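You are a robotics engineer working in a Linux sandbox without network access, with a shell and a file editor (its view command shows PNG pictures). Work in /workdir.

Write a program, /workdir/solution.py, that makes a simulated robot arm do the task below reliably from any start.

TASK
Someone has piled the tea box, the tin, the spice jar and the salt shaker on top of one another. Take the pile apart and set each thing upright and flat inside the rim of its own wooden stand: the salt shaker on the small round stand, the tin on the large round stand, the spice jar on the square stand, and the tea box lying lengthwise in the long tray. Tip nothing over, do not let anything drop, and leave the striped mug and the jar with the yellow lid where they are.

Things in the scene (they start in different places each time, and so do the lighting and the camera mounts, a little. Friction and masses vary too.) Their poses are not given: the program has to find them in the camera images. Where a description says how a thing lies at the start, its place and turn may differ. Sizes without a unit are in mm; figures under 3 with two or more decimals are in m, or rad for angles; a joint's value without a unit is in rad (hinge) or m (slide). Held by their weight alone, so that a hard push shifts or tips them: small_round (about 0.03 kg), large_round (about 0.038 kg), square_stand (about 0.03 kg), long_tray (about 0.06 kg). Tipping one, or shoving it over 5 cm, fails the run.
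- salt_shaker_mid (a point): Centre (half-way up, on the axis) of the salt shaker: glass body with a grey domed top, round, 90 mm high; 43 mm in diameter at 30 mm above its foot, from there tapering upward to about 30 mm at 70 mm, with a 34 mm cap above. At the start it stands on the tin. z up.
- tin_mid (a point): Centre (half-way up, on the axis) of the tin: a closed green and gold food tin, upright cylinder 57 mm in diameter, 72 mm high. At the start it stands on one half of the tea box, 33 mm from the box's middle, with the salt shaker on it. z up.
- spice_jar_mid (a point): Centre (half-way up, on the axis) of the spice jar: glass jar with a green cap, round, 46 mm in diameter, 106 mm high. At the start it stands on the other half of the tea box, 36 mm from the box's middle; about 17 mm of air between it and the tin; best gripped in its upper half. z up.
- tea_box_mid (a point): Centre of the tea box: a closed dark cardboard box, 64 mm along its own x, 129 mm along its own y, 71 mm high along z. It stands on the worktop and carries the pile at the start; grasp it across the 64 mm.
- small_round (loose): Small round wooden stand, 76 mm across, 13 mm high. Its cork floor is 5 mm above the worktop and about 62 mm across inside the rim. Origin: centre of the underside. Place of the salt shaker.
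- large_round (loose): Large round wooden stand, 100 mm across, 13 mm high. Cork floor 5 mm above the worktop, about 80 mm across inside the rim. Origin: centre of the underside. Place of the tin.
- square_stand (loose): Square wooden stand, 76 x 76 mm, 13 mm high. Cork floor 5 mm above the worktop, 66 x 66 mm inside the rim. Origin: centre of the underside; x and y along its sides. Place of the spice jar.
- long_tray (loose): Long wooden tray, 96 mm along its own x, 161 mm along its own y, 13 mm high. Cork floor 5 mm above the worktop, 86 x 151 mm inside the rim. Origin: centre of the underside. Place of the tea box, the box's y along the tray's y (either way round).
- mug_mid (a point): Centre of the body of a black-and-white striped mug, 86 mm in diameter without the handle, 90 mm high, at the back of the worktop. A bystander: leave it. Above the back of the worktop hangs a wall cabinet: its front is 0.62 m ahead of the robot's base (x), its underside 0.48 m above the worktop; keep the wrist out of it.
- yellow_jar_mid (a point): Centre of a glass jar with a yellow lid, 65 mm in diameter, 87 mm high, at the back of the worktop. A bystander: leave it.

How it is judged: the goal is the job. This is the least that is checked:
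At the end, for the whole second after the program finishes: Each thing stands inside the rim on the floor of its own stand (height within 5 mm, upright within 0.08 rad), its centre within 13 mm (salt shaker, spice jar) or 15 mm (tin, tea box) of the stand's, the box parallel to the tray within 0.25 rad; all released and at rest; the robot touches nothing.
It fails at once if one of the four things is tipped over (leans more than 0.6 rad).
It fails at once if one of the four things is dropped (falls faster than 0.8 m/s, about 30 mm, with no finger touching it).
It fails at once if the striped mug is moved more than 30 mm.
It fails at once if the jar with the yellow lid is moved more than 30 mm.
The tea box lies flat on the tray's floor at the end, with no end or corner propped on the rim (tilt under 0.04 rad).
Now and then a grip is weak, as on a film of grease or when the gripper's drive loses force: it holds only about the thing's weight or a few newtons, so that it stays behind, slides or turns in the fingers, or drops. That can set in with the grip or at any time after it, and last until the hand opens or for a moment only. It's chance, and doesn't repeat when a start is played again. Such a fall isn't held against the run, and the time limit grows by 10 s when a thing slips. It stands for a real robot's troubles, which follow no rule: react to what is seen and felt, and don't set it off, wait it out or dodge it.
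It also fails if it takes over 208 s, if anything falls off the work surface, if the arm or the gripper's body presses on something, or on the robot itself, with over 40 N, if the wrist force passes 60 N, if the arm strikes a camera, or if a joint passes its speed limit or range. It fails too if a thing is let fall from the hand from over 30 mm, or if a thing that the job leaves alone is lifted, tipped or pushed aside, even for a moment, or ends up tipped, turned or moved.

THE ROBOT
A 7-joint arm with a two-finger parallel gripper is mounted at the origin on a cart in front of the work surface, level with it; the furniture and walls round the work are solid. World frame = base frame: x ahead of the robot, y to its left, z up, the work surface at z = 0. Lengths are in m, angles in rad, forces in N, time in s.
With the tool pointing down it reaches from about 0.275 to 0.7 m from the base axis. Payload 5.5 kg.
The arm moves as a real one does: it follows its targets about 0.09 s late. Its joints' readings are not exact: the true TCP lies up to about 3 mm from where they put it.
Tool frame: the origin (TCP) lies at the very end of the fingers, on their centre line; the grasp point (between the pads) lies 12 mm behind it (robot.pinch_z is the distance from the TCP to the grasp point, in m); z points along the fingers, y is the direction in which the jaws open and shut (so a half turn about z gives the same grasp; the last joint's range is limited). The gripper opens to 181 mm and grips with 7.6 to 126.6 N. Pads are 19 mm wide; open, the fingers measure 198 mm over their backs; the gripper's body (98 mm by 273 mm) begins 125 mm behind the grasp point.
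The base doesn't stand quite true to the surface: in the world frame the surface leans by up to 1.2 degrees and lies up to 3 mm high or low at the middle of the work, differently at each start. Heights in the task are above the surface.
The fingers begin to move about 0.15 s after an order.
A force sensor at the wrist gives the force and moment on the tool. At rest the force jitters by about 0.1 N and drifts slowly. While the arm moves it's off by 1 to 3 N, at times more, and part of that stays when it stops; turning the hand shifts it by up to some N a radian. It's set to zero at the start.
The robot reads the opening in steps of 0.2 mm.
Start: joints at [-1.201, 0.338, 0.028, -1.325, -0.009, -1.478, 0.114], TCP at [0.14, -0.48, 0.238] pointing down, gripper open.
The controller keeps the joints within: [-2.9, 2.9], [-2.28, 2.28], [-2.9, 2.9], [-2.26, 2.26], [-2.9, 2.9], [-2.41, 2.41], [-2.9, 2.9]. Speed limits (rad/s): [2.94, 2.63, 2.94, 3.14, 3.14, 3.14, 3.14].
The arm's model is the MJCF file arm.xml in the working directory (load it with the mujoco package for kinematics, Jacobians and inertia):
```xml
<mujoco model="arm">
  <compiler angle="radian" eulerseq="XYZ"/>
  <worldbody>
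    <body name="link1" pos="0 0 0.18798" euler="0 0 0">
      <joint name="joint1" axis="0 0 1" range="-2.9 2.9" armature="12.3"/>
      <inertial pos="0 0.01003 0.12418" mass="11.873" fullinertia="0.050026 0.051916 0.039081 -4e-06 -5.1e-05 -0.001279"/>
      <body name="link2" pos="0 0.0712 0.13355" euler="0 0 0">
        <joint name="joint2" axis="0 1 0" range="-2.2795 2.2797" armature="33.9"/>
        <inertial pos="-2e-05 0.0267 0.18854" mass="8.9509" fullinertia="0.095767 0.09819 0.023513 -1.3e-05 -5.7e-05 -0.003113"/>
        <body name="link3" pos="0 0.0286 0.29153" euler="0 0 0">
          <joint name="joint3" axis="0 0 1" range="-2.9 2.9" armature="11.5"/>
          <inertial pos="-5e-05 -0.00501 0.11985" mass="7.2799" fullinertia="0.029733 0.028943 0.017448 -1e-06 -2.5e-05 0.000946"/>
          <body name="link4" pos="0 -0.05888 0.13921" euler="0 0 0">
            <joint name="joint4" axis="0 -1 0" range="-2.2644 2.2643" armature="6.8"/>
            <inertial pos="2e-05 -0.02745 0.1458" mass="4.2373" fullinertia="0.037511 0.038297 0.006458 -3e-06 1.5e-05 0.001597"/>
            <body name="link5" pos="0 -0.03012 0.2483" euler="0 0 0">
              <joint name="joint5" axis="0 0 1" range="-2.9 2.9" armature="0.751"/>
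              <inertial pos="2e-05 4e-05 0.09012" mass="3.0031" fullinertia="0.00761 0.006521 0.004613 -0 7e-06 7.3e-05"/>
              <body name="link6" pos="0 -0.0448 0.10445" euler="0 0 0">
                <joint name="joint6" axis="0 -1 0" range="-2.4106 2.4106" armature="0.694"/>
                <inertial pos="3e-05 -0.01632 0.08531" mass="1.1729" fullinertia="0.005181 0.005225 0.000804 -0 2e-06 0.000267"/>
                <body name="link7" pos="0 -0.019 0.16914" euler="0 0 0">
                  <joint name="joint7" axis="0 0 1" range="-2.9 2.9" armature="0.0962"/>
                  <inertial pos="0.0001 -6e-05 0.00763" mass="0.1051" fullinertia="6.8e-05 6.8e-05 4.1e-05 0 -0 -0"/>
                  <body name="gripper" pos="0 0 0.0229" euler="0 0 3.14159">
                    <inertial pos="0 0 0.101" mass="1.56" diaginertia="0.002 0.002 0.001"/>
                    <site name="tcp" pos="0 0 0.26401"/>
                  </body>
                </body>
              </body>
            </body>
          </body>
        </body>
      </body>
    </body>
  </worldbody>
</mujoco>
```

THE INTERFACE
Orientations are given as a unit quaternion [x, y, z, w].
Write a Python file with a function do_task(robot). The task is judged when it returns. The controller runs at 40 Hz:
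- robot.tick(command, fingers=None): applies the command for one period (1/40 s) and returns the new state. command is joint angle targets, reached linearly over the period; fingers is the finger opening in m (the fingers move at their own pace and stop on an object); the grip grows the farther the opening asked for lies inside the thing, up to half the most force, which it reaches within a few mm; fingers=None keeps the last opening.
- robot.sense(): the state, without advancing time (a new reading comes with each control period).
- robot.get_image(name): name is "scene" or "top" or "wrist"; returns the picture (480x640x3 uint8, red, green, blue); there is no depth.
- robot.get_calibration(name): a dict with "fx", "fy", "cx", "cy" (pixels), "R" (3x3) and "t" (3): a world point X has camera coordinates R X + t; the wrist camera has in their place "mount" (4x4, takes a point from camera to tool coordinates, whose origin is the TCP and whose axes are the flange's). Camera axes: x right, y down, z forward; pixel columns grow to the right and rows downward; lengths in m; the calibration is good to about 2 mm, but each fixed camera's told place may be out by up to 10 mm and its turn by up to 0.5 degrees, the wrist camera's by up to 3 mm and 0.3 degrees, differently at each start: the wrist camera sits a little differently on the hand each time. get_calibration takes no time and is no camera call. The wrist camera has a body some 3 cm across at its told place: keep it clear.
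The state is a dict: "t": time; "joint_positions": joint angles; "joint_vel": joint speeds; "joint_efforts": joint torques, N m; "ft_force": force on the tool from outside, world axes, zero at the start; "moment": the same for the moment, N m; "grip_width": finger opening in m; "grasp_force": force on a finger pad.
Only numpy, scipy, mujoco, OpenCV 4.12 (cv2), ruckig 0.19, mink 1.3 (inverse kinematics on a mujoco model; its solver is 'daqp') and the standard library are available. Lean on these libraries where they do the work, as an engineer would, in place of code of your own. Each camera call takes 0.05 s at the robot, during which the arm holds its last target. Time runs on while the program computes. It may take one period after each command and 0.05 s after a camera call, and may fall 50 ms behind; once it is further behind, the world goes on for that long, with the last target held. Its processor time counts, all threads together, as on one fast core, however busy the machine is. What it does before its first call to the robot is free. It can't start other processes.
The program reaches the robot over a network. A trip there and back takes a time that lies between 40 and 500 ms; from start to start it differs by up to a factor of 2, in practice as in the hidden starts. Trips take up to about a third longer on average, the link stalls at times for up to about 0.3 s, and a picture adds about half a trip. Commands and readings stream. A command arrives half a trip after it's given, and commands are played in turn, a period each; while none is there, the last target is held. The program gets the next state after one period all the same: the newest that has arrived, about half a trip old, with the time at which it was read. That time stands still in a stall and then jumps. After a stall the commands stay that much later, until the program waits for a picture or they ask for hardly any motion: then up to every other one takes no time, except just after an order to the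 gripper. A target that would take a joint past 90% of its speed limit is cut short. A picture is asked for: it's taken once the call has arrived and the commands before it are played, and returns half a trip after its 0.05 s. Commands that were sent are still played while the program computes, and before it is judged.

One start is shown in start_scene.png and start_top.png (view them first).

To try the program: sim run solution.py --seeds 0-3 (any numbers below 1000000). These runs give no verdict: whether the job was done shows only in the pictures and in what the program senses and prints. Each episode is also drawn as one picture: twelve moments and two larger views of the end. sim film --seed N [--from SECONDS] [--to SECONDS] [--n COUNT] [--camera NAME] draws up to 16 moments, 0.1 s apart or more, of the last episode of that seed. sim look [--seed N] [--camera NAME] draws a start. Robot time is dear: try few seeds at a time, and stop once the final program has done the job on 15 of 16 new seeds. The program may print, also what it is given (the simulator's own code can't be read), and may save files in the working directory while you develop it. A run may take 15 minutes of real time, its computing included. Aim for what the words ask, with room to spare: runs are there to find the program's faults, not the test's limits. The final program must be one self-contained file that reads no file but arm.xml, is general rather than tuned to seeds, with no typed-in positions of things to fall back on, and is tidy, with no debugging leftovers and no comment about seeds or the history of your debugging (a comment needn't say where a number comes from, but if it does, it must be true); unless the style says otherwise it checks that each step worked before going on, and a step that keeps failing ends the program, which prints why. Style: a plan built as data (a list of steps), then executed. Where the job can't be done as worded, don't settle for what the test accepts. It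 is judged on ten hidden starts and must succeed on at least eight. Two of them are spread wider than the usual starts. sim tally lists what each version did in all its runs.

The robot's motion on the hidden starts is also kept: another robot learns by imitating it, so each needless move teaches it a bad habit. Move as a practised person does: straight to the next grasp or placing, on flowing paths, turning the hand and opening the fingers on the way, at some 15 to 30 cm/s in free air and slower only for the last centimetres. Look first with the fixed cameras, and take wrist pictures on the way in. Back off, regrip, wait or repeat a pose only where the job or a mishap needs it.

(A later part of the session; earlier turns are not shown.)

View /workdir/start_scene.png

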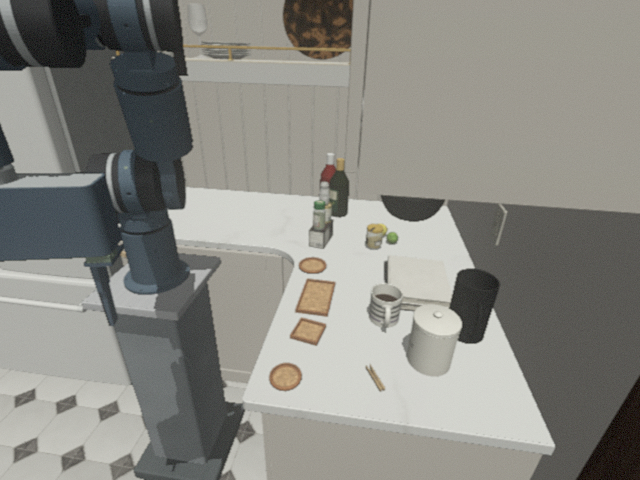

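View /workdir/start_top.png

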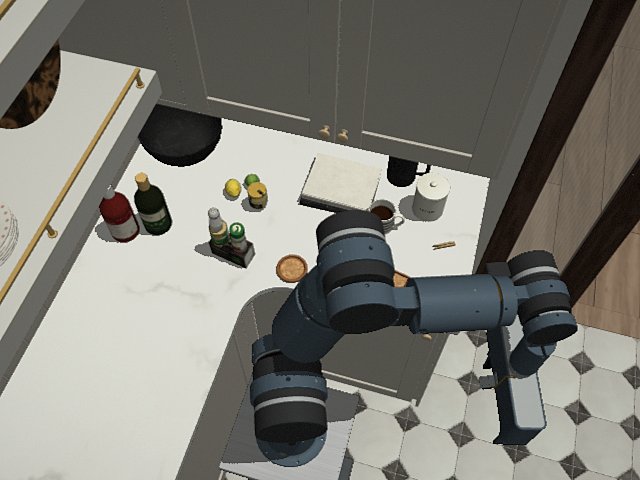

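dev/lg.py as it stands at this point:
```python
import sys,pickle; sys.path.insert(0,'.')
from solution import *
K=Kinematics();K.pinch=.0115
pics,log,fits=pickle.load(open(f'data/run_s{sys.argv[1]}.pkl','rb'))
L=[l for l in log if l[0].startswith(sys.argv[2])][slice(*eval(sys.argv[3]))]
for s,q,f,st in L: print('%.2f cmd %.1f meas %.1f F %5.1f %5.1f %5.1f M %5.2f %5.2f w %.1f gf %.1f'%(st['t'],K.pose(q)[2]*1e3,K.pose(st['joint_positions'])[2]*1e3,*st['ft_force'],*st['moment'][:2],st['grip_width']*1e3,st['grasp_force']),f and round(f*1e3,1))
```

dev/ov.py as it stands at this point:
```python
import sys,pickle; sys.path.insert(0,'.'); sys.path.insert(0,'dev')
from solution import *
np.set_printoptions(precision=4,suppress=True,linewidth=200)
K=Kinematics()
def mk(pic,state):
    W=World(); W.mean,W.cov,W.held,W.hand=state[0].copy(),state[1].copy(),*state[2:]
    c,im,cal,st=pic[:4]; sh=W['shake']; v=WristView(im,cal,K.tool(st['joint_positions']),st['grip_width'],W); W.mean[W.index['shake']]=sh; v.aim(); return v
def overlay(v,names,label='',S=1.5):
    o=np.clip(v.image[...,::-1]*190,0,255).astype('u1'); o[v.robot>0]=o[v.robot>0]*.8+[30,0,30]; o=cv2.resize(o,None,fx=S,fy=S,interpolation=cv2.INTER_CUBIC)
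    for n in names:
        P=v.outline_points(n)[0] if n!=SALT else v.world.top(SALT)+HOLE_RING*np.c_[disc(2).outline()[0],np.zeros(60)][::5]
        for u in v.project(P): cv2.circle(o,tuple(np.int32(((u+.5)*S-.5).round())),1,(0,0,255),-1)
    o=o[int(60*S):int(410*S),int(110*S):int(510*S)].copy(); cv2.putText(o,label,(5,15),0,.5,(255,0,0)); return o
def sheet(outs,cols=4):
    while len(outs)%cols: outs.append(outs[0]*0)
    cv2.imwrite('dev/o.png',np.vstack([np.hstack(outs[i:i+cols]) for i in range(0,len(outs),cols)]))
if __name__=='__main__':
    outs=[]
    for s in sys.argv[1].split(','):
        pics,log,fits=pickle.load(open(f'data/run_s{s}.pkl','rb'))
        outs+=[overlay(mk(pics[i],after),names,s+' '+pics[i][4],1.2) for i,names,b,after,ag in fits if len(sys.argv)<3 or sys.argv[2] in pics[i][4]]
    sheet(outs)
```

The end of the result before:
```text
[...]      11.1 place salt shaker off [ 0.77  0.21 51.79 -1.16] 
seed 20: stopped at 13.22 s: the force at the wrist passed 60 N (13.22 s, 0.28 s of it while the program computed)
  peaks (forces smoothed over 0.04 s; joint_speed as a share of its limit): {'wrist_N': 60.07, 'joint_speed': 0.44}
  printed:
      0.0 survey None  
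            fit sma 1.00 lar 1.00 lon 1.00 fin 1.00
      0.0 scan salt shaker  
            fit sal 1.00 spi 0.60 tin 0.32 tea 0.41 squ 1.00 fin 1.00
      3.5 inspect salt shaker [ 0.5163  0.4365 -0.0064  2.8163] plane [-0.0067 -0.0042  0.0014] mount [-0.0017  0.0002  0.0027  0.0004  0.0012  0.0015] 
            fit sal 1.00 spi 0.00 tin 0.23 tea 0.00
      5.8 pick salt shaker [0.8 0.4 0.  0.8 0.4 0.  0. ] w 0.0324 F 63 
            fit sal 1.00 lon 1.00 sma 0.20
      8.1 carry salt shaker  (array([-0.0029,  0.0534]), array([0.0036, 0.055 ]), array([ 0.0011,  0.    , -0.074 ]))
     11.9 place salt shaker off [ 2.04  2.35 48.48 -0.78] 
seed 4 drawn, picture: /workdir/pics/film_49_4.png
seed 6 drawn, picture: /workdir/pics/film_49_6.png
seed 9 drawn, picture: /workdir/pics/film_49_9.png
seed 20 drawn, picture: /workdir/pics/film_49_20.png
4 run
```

```bash
cd /workdir; for s in 9 6 20; do python dev/lg.py $s 'place salt' '-22,None'; echo; done;  python dev/lg.py 4 'place salt' '-30,None'; python dev/lg.py 4 'place tin' '-30,None';python dev/lg.py 4 'place tea' '-30,None'; python dev/ov.py 4
```

View /workdir/dev/o.png

```text
11.38 cmd 78.9 meas 107.0 F   0.7  -1.7  -1.0 M -0.35  0.32 w 32.8 gf 62.7 None
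11.40 cmd 77.6 meas 103.4 F   0.4  -0.9  -1.5 M -0.35  0.33 w 32.8 gf 62.7 None
11.43 cmd 76.4 meas 99.8 F  -0.5  -0.5  -1.8 M -0.36  0.35 w 32.8 gf 62.7 None
11.47 cmd 75.3 meas 93.8 F   0.2  -0.8  -0.3 M -0.33  0.39 w 32.8 gf 62.7 None
11.49 cmd 74.3 meas 90.6 F  -0.6  -0.9  -1.1 M -0.35  0.40 w 32.8 gf 62.7 None
11.52 cmd 73.3 meas 87.6 F  -0.1  -1.3  -1.7 M -0.36  0.41 w 32.8 gf 62.7 None
11.54 cmd 72.3 meas 85.0 F  -0.3  -0.6  -2.0 M -0.36  0.39 w 32.8 gf 62.7 None
11.57 cmd 71.5 meas 82.7 F  -1.4  -1.0  -1.8 M -0.38  0.39 w 32.8 gf 62.7 None
11.58 cmd 70.6 meas 81.4 F  -0.9  -0.8  -1.5 M -0.34  0.40 w 32.8 gf 62.7 None
11.61 cmd 69.9 meas 79.7 F  -1.4  -1.3  -2.1 M -0.36  0.37 w 33.1 gf 21.4 None
11.63 cmd 69.2 meas 78.3 F  -1.5  -0.5  -2.7 M -0.36  0.36 w 33.4 gf 13.3 None
11.67 cmd 68.7 meas 76.7 F  -1.5  -0.2  -3.0 M -0.37  0.37 w 33.5 gf 9.5 None
11.69 cmd 68.2 meas 75.7 F  -1.1  -0.1  -1.9 M -0.37  0.35 w 33.5 gf 8.5 None
11.71 cmd 67.8 meas 75.1 F  -0.9   0.0  -2.2 M -0.36  0.37 w 33.5 gf 8.2 None
11.73 cmd 67.5 meas 74.2 F  -1.1  -0.3   4.2 M -0.10  0.40 w 33.5 gf 8.2 None
11.76 cmd 67.3 meas 73.6 F  -4.5   0.9  20.8 M  1.01  0.68 w 33.5 gf 10.4 None
11.79 cmd 67.2 meas 72.8 F  -7.5   1.7  27.5 M  1.47  1.08 w 33.5 gf 13.2 None
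11.82 cmd 67.1 meas 72.3 F  -8.8   1.6  32.8 M  1.87  1.27 w 33.5 gf 15.5 None
11.84 cmd 67.1 meas 71.9 F -10.1   2.1  38.1 M  2.17  1.28 w 33.7 gf 17.7 None
11.87 cmd 67.1 meas 71.4 F -11.1   2.2  42.5 M  2.48  1.48 w 33.7 gf 20.1 None
11.89 cmd 67.1 meas 71.0 F -12.1   2.3  48.4 M  2.92  1.60 w 33.7 gf 22.4 None
11.92 cmd 67.1 meas 70.7 F -14.1   2.9  53.8 M  3.21  1.73 w 33.7 gf 24.4 None

11.57 cmd 87.1 meas 112.9 F  -0.4  -0.6  -0.9 M -0.31  0.74 w 33.1 gf 62.3 None
11.60 cmd 84.8 meas 112.6 F  -1.2   0.1  -0.4 M -0.23  0.79 w 33.1 gf 62.3 None
11.62 cmd 82.6 meas 112.2 F  -1.2   0.7  -0.7 M -0.17  0.87 w 33.1 gf 62.3 33.7
11.65 cmd 80.7 meas 111.8 F  -0.9  -0.3  -0.7 M -0.22  0.82 w 33.1 gf 62.3 None
11.68 cmd 78.9 meas 111.2 F   1.0  -0.9   0.7 M -0.29  0.59 w 33.1 gf 62.3 None
11.70 cmd 77.3 meas 110.0 F   2.1  -1.0   0.6 M -0.35  0.53 w 33.1 gf 62.3 None
11.72 cmd 75.8 meas 108.1 F   1.7  -0.5   0.7 M -0.36  0.53 w 33.1 gf 62.3 None
11.75 cmd 74.5 meas 105.6 F   1.6  -1.1   0.7 M -0.35  0.58 w 33.1 gf 62.3 None
11.78 cmd 73.3 meas 102.6 F   0.8  -1.0   0.7 M -0.31  0.65 w 33.1 gf 62.3 None
11.78 cmd 72.1 meas 102.6 F   0.8  -1.0   0.7 M -0.31  0.65 w 33.1 gf 62.3 None
11.80 cmd 71.0 meas 99.3 F   0.7  -0.1   0.2 M -0.27  0.70 w 33.1 gf 62.3 None
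11.82 cmd 70.0 meas 95.8 F   0.9  -0.9  -0.3 M -0.30  0.77 w 33.1 gf 62.3 None
11.85 cmd 69.1 meas 92.3 F   1.0  -0.5  -0.7 M -0.26  0.78 w 33.1 gf 62.3 None
11.88 cmd 68.2 meas 89.0 F  -0.1   0.1  -0.3 M -0.30  0.81 w 33.1 gf 62.3 None
11.92 cmd 67.3 meas 83.9 F   0.3  -0.4  -1.3 M -0.30  0.80 w 33.1 gf 62.3 None
11.94 cmd 66.5 meas 81.3 F  -1.2  -1.3  -1.6 M -0.32  0.79 w 33.1 gf 62.3 None
11.97 cmd 65.8 meas 79.1 F  -0.7  -1.3  -1.6 M -0.28  0.79 w 33.1 gf 62.3 None
11.98 cmd 65.2 meas 77.7 F  -1.1  -1.0  -1.2 M -0.31  0.76 w 33.2 gf 33.1 None
12.01 cmd 64.7 meas 76.0 F  -0.9  -0.9  -1.4 M -0.31  0.77 w 33.5 gf 20.1 None
12.03 cmd 64.3 meas 74.5 F  -1.1  -0.3  -1.8 M -0.32  0.75 w 33.9 gf 16.0 None
12.06 cmd 64.0 meas 73.2 F  -1.2  -0.6  -1.2 M -0.31  0.76 w 33.9 gf 14.2 None
12.08 cmd 63.8 meas 72.1 F  -0.9  -0.2  -1.1 M -0.32  0.73 w 33.9 gf 13.4 None

12.47 cmd 82.3 meas 115.9 F   0.6  -1.0  -0.8 M -0.55  0.38 w 32.4 gf 62.6 None
12.50 cmd 81.0 meas 114.0 F  -0.2  -2.4  -0.4 M -0.67  0.47 w 32.4 gf 62.6 None
12.53 cmd 79.8 meas 111.5 F  -0.1  -1.6  -1.4 M -0.61  0.43 w 32.4 gf 62.6 None
12.55 cmd 78.7 meas 108.6 F  -0.3  -0.2  -0.7 M -0.56  0.45 w 32.4 gf 62.6 None
12.61 cmd 77.7 meas 101.0 F  -0.7   0.2  -1.1 M -0.51  0.52 w 32.4 gf 62.6 None
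12.63 cmd 76.7 meas 97.6 F  -0.2  -0.3  -1.9 M -0.51  0.59 w 32.4 gf 62.6 None
12.63 cmd 75.7 meas 97.6 F  -0.2  -0.3  -1.9 M -0.51  0.59 w 32.4 gf 62.6 None
12.66 cmd 74.9 meas 94.4 F  -1.2  -0.4  -2.3 M -0.55  0.57 w 32.4 gf 62.6 None
12.68 cmd 74.0 meas 91.4 F  -0.9  -1.6  -3.5 M -0.57  0.59 w 32.4 gf 62.6 None
12.71 cmd 73.3 meas 88.8 F  -0.1  -1.1  -3.9 M -0.57  0.59 w 32.4 gf 62.6 None
12.73 cmd 72.6 meas 86.4 F  -0.1  -1.5  -3.5 M -0.56  0.59 w 32.4 gf 62.6 None
12.76 cmd 72.1 meas 84.4 F  -0.1  -1.2  -2.7 M -0.59  0.56 w 32.6 gf 33.7 None
12.78 cmd 71.6 meas 82.7 F  -0.4  -0.2  -2.6 M -0.58  0.57 w 32.9 gf 18.2 None
12.80 cmd 71.2 meas 81.7 F  -0.4  -0.9  -2.4 M -0.58  0.56 w 33.1 gf 13.6 None
12.82 cmd 71.0 meas 80.4 F   0.2  -0.8  -2.5 M -0.56  0.56 w 33.1 gf 10.2 None
12.85 cmd 70.8 meas 79.2 F  -0.6  -0.6  -2.1 M -0.58  0.55 w 33.2 gf 8.8 None
12.88 cmd 70.7 meas 78.3 F  -0.4  -0.6  -2.1 M -0.56  0.54 w 33.2 gf 8.2 None
12.93 cmd 70.6 meas 76.8 F  -4.5  -0.4  22.4 M  1.24 -0.26 w 33.2 gf 10.5 None
12.96 cmd 70.5 meas 76.3 F  -5.1  -0.1  25.6 M  1.69 -0.19 w 33.2 gf 11.5 None
12.97 cmd 70.5 meas 76.1 F  -5.8   0.1  26.8 M  1.85 -0.13 w 33.2 gf 12.1 None
12.99 cmd 70.5 meas 75.6 F  -7.1   0.7  31.0 M  2.33 -0.07 w 33.2 gf 13.8 None
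13.02 cmd 70.5 meas 75.2 F  -8.6   0.9  35.7 M  2.74 -0.09 w 33.4 gf 16.0 None

9.40 cmd 78.2 meas 122.5 F   0.5  -0.1   0.7 M  0.13  0.33 w 33.5 gf 62.4 None
9.43 cmd 77.1 meas 121.4 F   0.9  -0.5   1.1 M  0.05  0.33 w 33.5 gf 62.4 None
9.50 cmd 76.1 meas 113.9 F   0.6  -1.0  -0.1 M  0.13  0.41 w 33.5 gf 62.4 None
9.53 cmd 75.1 meas 110.3 F   1.0  -0.5  -0.0 M  0.19  0.43 w 33.5 gf 62.4 None
9.55 cmd 74.2 meas 106.6 F   0.9   0.2   0.5 M  0.21  0.47 w 33.5 gf 62.4 None
9.57 cmd 73.4 meas 102.8 F   0.2   0.3   0.4 M  0.23  0.49 w 33.5 gf 62.4 None
9.57 cmd 72.6 meas 102.8 F   0.2   0.3   0.4 M  0.23  0.49 w 33.5 gf 62.4 None
9.59 cmd 72.0 meas 100.3 F  -0.5  -0.1  -0.3 M  0.26  0.49 w 33.5 gf 62.4 None
9.62 cmd 71.4 meas 96.8 F   0.7  -0.2  -1.6 M  0.25  0.49 w 33.5 gf 62.4 None
9.64 cmd 70.9 meas 93.6 F   0.8   0.6  -0.9 M  0.26  0.48 w 33.5 gf 62.4 None
9.67 cmd 70.5 meas 90.6 F   0.5   0.1  -1.0 M  0.26  0.49 w 33.5 gf 62.4 None
9.69 cmd 70.2 meas 88.0 F   0.3  -0.3  -1.3 M  0.26  0.49 w 33.5 gf 62.4 None
9.75 cmd 70.0 meas 83.2 F   0.3   0.0  -0.9 M  0.22  0.47 w 33.9 gf 27.8 None
9.78 cmd 69.9 meas 81.6 F   0.2  -0.4  -0.8 M  0.20  0.45 w 34.2 gf 21.4 None
9.80 cmd 69.8 meas 80.3 F   0.5  -1.0  -1.0 M  0.21  0.48 w 34.3 gf 18.1 None
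9.82 cmd 69.7 meas 79.1 F   0.1  -0.7  -1.5 M  0.21  0.44 w 34.5 gf 16.4 None
9.85 cmd 69.7 meas 78.1 F   0.0  -0.9  -1.1 M  0.19  0.45 w 34.5 gf 15.7 None
9.88 cmd 69.7 meas 77.2 F  -0.4  -0.5  -1.0 M  0.20  0.44 w 34.5 gf 15.3 None
9.90 cmd 69.7 meas 76.4 F  -0.9  -0.4  -0.9 M  0.19  0.44 w 34.5 gf 15.1 None
10.42 cmd 69.7 meas 72.9 F  -8.6   7.5  42.2 M  1.16  0.13 w 34.5 gf 20.0 56.0
10.44 cmd 69.7 meas 72.9 F  -8.6   7.3  42.3 M  1.15  0.15 w 34.5 gf 20.0 None
10.47 cmd 69.7 meas 72.9 F  -8.6   7.3  42.2 M  1.14  0.13 w 34.5 gf 20.0 None
10.49 cmd 69.7 meas 72.9 F  -8.5   7.2  42.2 M  1.15  0.12 w 34.5 gf 20.0 None
10.53 cmd 69.7 meas 72.9 F  -8.6   7.3  42.3 M  1.18  0.14 w 34.5 gf 20.0 None
10.56 cmd 69.7 meas 72.9 F  -8.4   7.3  42.2 M  1.19  0.14 w 34.5 gf 20.0 None
10.58 cmd 69.7 meas 72.9 F  -8.5   7.3  42.2 M  1.16  0.14 w 34.5 gf 20.0 None
10.61 cmd 69.7 meas 72.9 F  -8.5   7.4  42.3 M  1.18  0.14 w 34.5 gf 20.0 None
10.63 cmd 69.7 meas 72.9 F  -8.6   7.3  42.2 M  1.16  0.14 w 34.5 gf 20.0 None
10.68 cmd 69.7 meas 72.9 F  -8.4   7.3  42.3 M  1.17  0.16 w 34.5 gf 20.0 None
10.70 cmd 69.7 meas 72.9 F  -8.5   7.4  42.3 M  1.17  0.13 w 34.5 gf 20.0 None
24.45 cmd 46.5 meas 87.0 F   0.8  -0.2  -1.0 M  0.34  0.34 w 56.6 gf 63.2 None
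24.48 cmd 45.4 meas 84.1 F   1.3   0.1  -1.4 M  0.34  0.34 w 56.6 gf 63.2 None
24.51 cmd 44.4 meas 81.5 F  -0.1   0.5  -1.3 M  0.36  0.34 w 56.6 gf 63.2 None
24.53 cmd 43.5 meas 78.5 F  -0.7   0.8  -1.6 M  0.37  0.33 w 56.6 gf 63.2 None
24.56 cmd 42.6 meas 75.2 F  -0.4   1.5  -2.1 M  0.38  0.36 w 56.6 gf 63.2 None
24.58 cmd 41.8 meas 71.8 F   0.0   1.7  -2.9 M  0.39  0.36 w 56.6 gf 63.2 None
24.61 cmd 41.0 meas 68.4 F  -0.2   1.3  -3.1 M  0.39  0.37 w 56.6 gf 63.2 None
24.63 cmd 40.3 meas 65.1 F  -0.7   0.4  -3.0 M  0.41  0.40 w 56.6 gf 63.2 None
24.66 cmd 39.8 meas 61.9 F  -0.3   1.3  -2.8 M  0.38  0.40 w 56.6 gf 63.2 None
24.68 cmd 39.3 meas 59.0 F   0.3   1.2  -3.9 M  0.39  0.41 w 56.6 gf 63.2 None
24.71 cmd 38.9 meas 56.4 F   0.4   1.1  -2.9 M  0.38  0.42 w 56.6 gf 63.2 None
24.73 cmd 38.6 meas 54.1 F   1.0   0.5  -3.0 M  0.39  0.40 w 56.6 gf 63.2 None
24.76 cmd 38.4 meas 52.2 F   1.3  -0.1  -2.2 M  0.40  0.40 w 56.6 gf 63.2 None
24.78 cmd 38.3 meas 50.5 F   0.4  -0.1  -2.1 M  0.40  0.39 w 57.1 gf 15.9 None
24.81 cmd 38.2 meas 49.1 F   0.1  -0.5  -1.7 M  0.40  0.41 w 57.2 gf 7.4 None
24.83 cmd 38.1 meas 47.9 F   0.1  -0.6  -2.3 M  0.38  0.39 w 57.2 gf 5.0 None
24.86 cmd 38.1 meas 46.8 F  -0.2  -0.1  -1.4 M  0.39  0.36 w 57.2 gf 4.2 None
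24.89 cmd 38.1 meas 45.7 F  -0.0  -0.4  -2.0 M  0.39  0.39 w 57.2 gf 3.8 None
24.92 cmd 38.1 meas 44.9 F  -0.1  -0.3  -2.1 M  0.39  0.35 w 57.2 gf 3.7 None
25.46 cmd 38.1 meas 38.6 F  -2.9  -1.0   8.8 M -0.50  0.78 w 57.2 gf 4.0 79.0
25.48 cmd 38.1 meas 38.6 F  -2.8  -1.0   8.9 M -0.51  0.77 w 57.2 gf 4.0 None
25.51 cmd 38.1 meas 38.6 F  -2.9  -1.0   8.8 M -0.51  0.79 w 57.2 gf 4.0 None
25.56 cmd 38.1 meas 38.6 F  -2.9  -1.0   8.9 M -0.49  0.80 w 57.2 gf 4.0 None
25.58 cmd 38.1 meas 38.6 F  -2.9  -1.0   9.0 M -0.49  0.78 w 57.2 gf 4.0 None
25.61 cmd 38.1 meas 38.6 F  -2.9  -1.0   8.9 M -0.51  0.80 w 57.2 gf 4.0 None
25.63 cmd 38.1 meas 38.6 F  -2.8  -1.0   9.0 M -0.50  0.78 w 57.2 gf 4.0 None
25.66 cmd 38.1 meas 38.6 F  -3.0  -1.0   8.9 M -0.50  0.78 w 57.2 gf 4.0 None
25.69 cmd 38.1 meas 38.6 F  -2.9  -1.0   8.9 M -0.50  0.78 w 57.2 gf 4.0 None
25.72 cmd 38.1 meas 38.6 F  -2.9  -1.0   8.9 M -0.51  0.77 w 57.2 gf 4.0 None
25.74 cmd 38.1 meas 38.6 F  -2.9  -1.1   8.8 M -0.50  0.76 w 57.2 gf 4.0 None
32.56 cmd 45.8 meas 77.0 F  -0.3   0.5  -2.1 M -0.44  0.03 w 63.8 gf 63.1 None
32.58 cmd 44.7 meas 74.7 F   0.1   1.8  -1.5 M -0.42  0.02 w 63.8 gf 63.1 None
32.62 cmd 43.7 meas 70.4 F   1.3   2.0  -0.9 M -0.31 -0.09 w 63.8 gf 63.1 None
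32.65 cmd 42.7 meas 67.6 F   1.7   2.2  -1.9 M -0.35 -0.10 w 63.8 gf 63.1 None
32.67 cmd 41.8 meas 64.7 F   1.4   1.5  -2.9 M -0.53  0.13 w 63.8 gf 63.1 None
32.70 cmd 40.9 meas 61.9 F   0.9   0.4  -2.1 M -0.64  0.17 w 63.8 gf 63.1 None
32.72 cmd 40.1 meas 60.2 F  -1.2  -1.5  -4.7 M -1.04  0.45 w 63.8 gf 63.1 None
32.72 cmd 39.4 meas 60.2 F  -1.2  -1.5  -4.7 M -1.04  0.45 w 63.8 gf 63.1 None
32.74 cmd 38.8 meas 58.4 F   0.4   0.3  -3.1 M -0.77  0.27 w 63.8 gf 63.1 None
32.77 cmd 38.3 meas 57.2 F   0.7   0.3  -3.0 M -0.78  0.19 w 63.8 gf 63.1 None
32.79 cmd 37.8 meas 56.4 F   1.1   2.0  -1.6 M -0.56  0.07 w 63.8 gf 63.1 None
32.82 cmd 37.5 meas 55.7 F   0.9   1.2  -1.6 M -0.56  0.04 w 63.8 gf 63.1 None
32.84 cmd 37.3 meas 54.9 F   0.9   0.9  -1.9 M -0.55 -0.02 w 63.9 gf 31.3 None
32.85 cmd 37.1 meas 54.5 F   0.5   1.0  -2.0 M -0.53  0.05 w 64.1 gf 17.6 None
32.86 cmd 37.0 meas 54.2 F   0.5   0.9  -2.2 M -0.55  0.06 w 64.1 gf 10.5 None
32.88 cmd 36.9 meas 53.1 F   0.5   0.7  -2.1 M -0.60  0.08 w 64.2 gf 2.3 None
32.91 cmd 36.9 meas 51.8 F   0.1  -0.5  -0.1 M -0.46  0.08 w 64.2 gf 0.0 None
32.93 cmd 36.9 meas 50.6 F  -0.5  -0.8  -1.9 M -0.54 -0.11 w 64.4 gf 0.8 None
32.96 cmd 36.9 meas 49.3 F   0.0  -0.8   0.3 M -0.63 -0.10 w 64.4 gf 0.5 None
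33.56 cmd 36.9 meas 37.0 F   1.5   0.4   0.8 M -0.38 -0.18 w 64.4 gf 0.4 86.0
33.58 cmd 36.9 meas 37.0 F   1.3   0.3   0.8 M -0.39 -0.17 w 64.4 gf 0.4 None
33.61 cmd 36.9 meas 37.0 F   1.1   0.4   0.7 M -0.37 -0.14 w 64.4 gf 0.4 None
33.63 cmd 36.9 meas 37.0 F   1.2   0.3   0.8 M -0.37 -0.13 w 64.4 gf 0.4 None
33.65 cmd 36.9 meas 37.0 F   1.3   0.5   0.7 M -0.37 -0.11 w 64.4 gf 0.3 None
33.67 cmd 36.9 meas 36.9 F   1.4   0.4   0.7 M -0.38 -0.14 w 64.4 gf 0.3 None
33.70 cmd 36.9 meas 36.9 F   1.4   0.3   0.8 M -0.36 -0.12 w 64.4 gf 0.3 None
33.73 cmd 36.9 meas 36.9 F   1.4   0.5   0.7 M -0.37 -0.13 w 64.4 gf 0.3 None
33.75 cmd 36.9 meas 36.9 F   1.2   0.4   0.8 M -0.37 -0.13 w 64.4 gf 0.3 None
33.77 cmd 36.9 meas 36.9 F   1.3   0.4   0.6 M -0.37 -0.12 w 64.4 gf 0.3 None
33.78 cmd 36.9 meas 36.9 F   1.3   0.3   0.8 M -0.37 -0.11 w 64.4 gf 0.3 None
```

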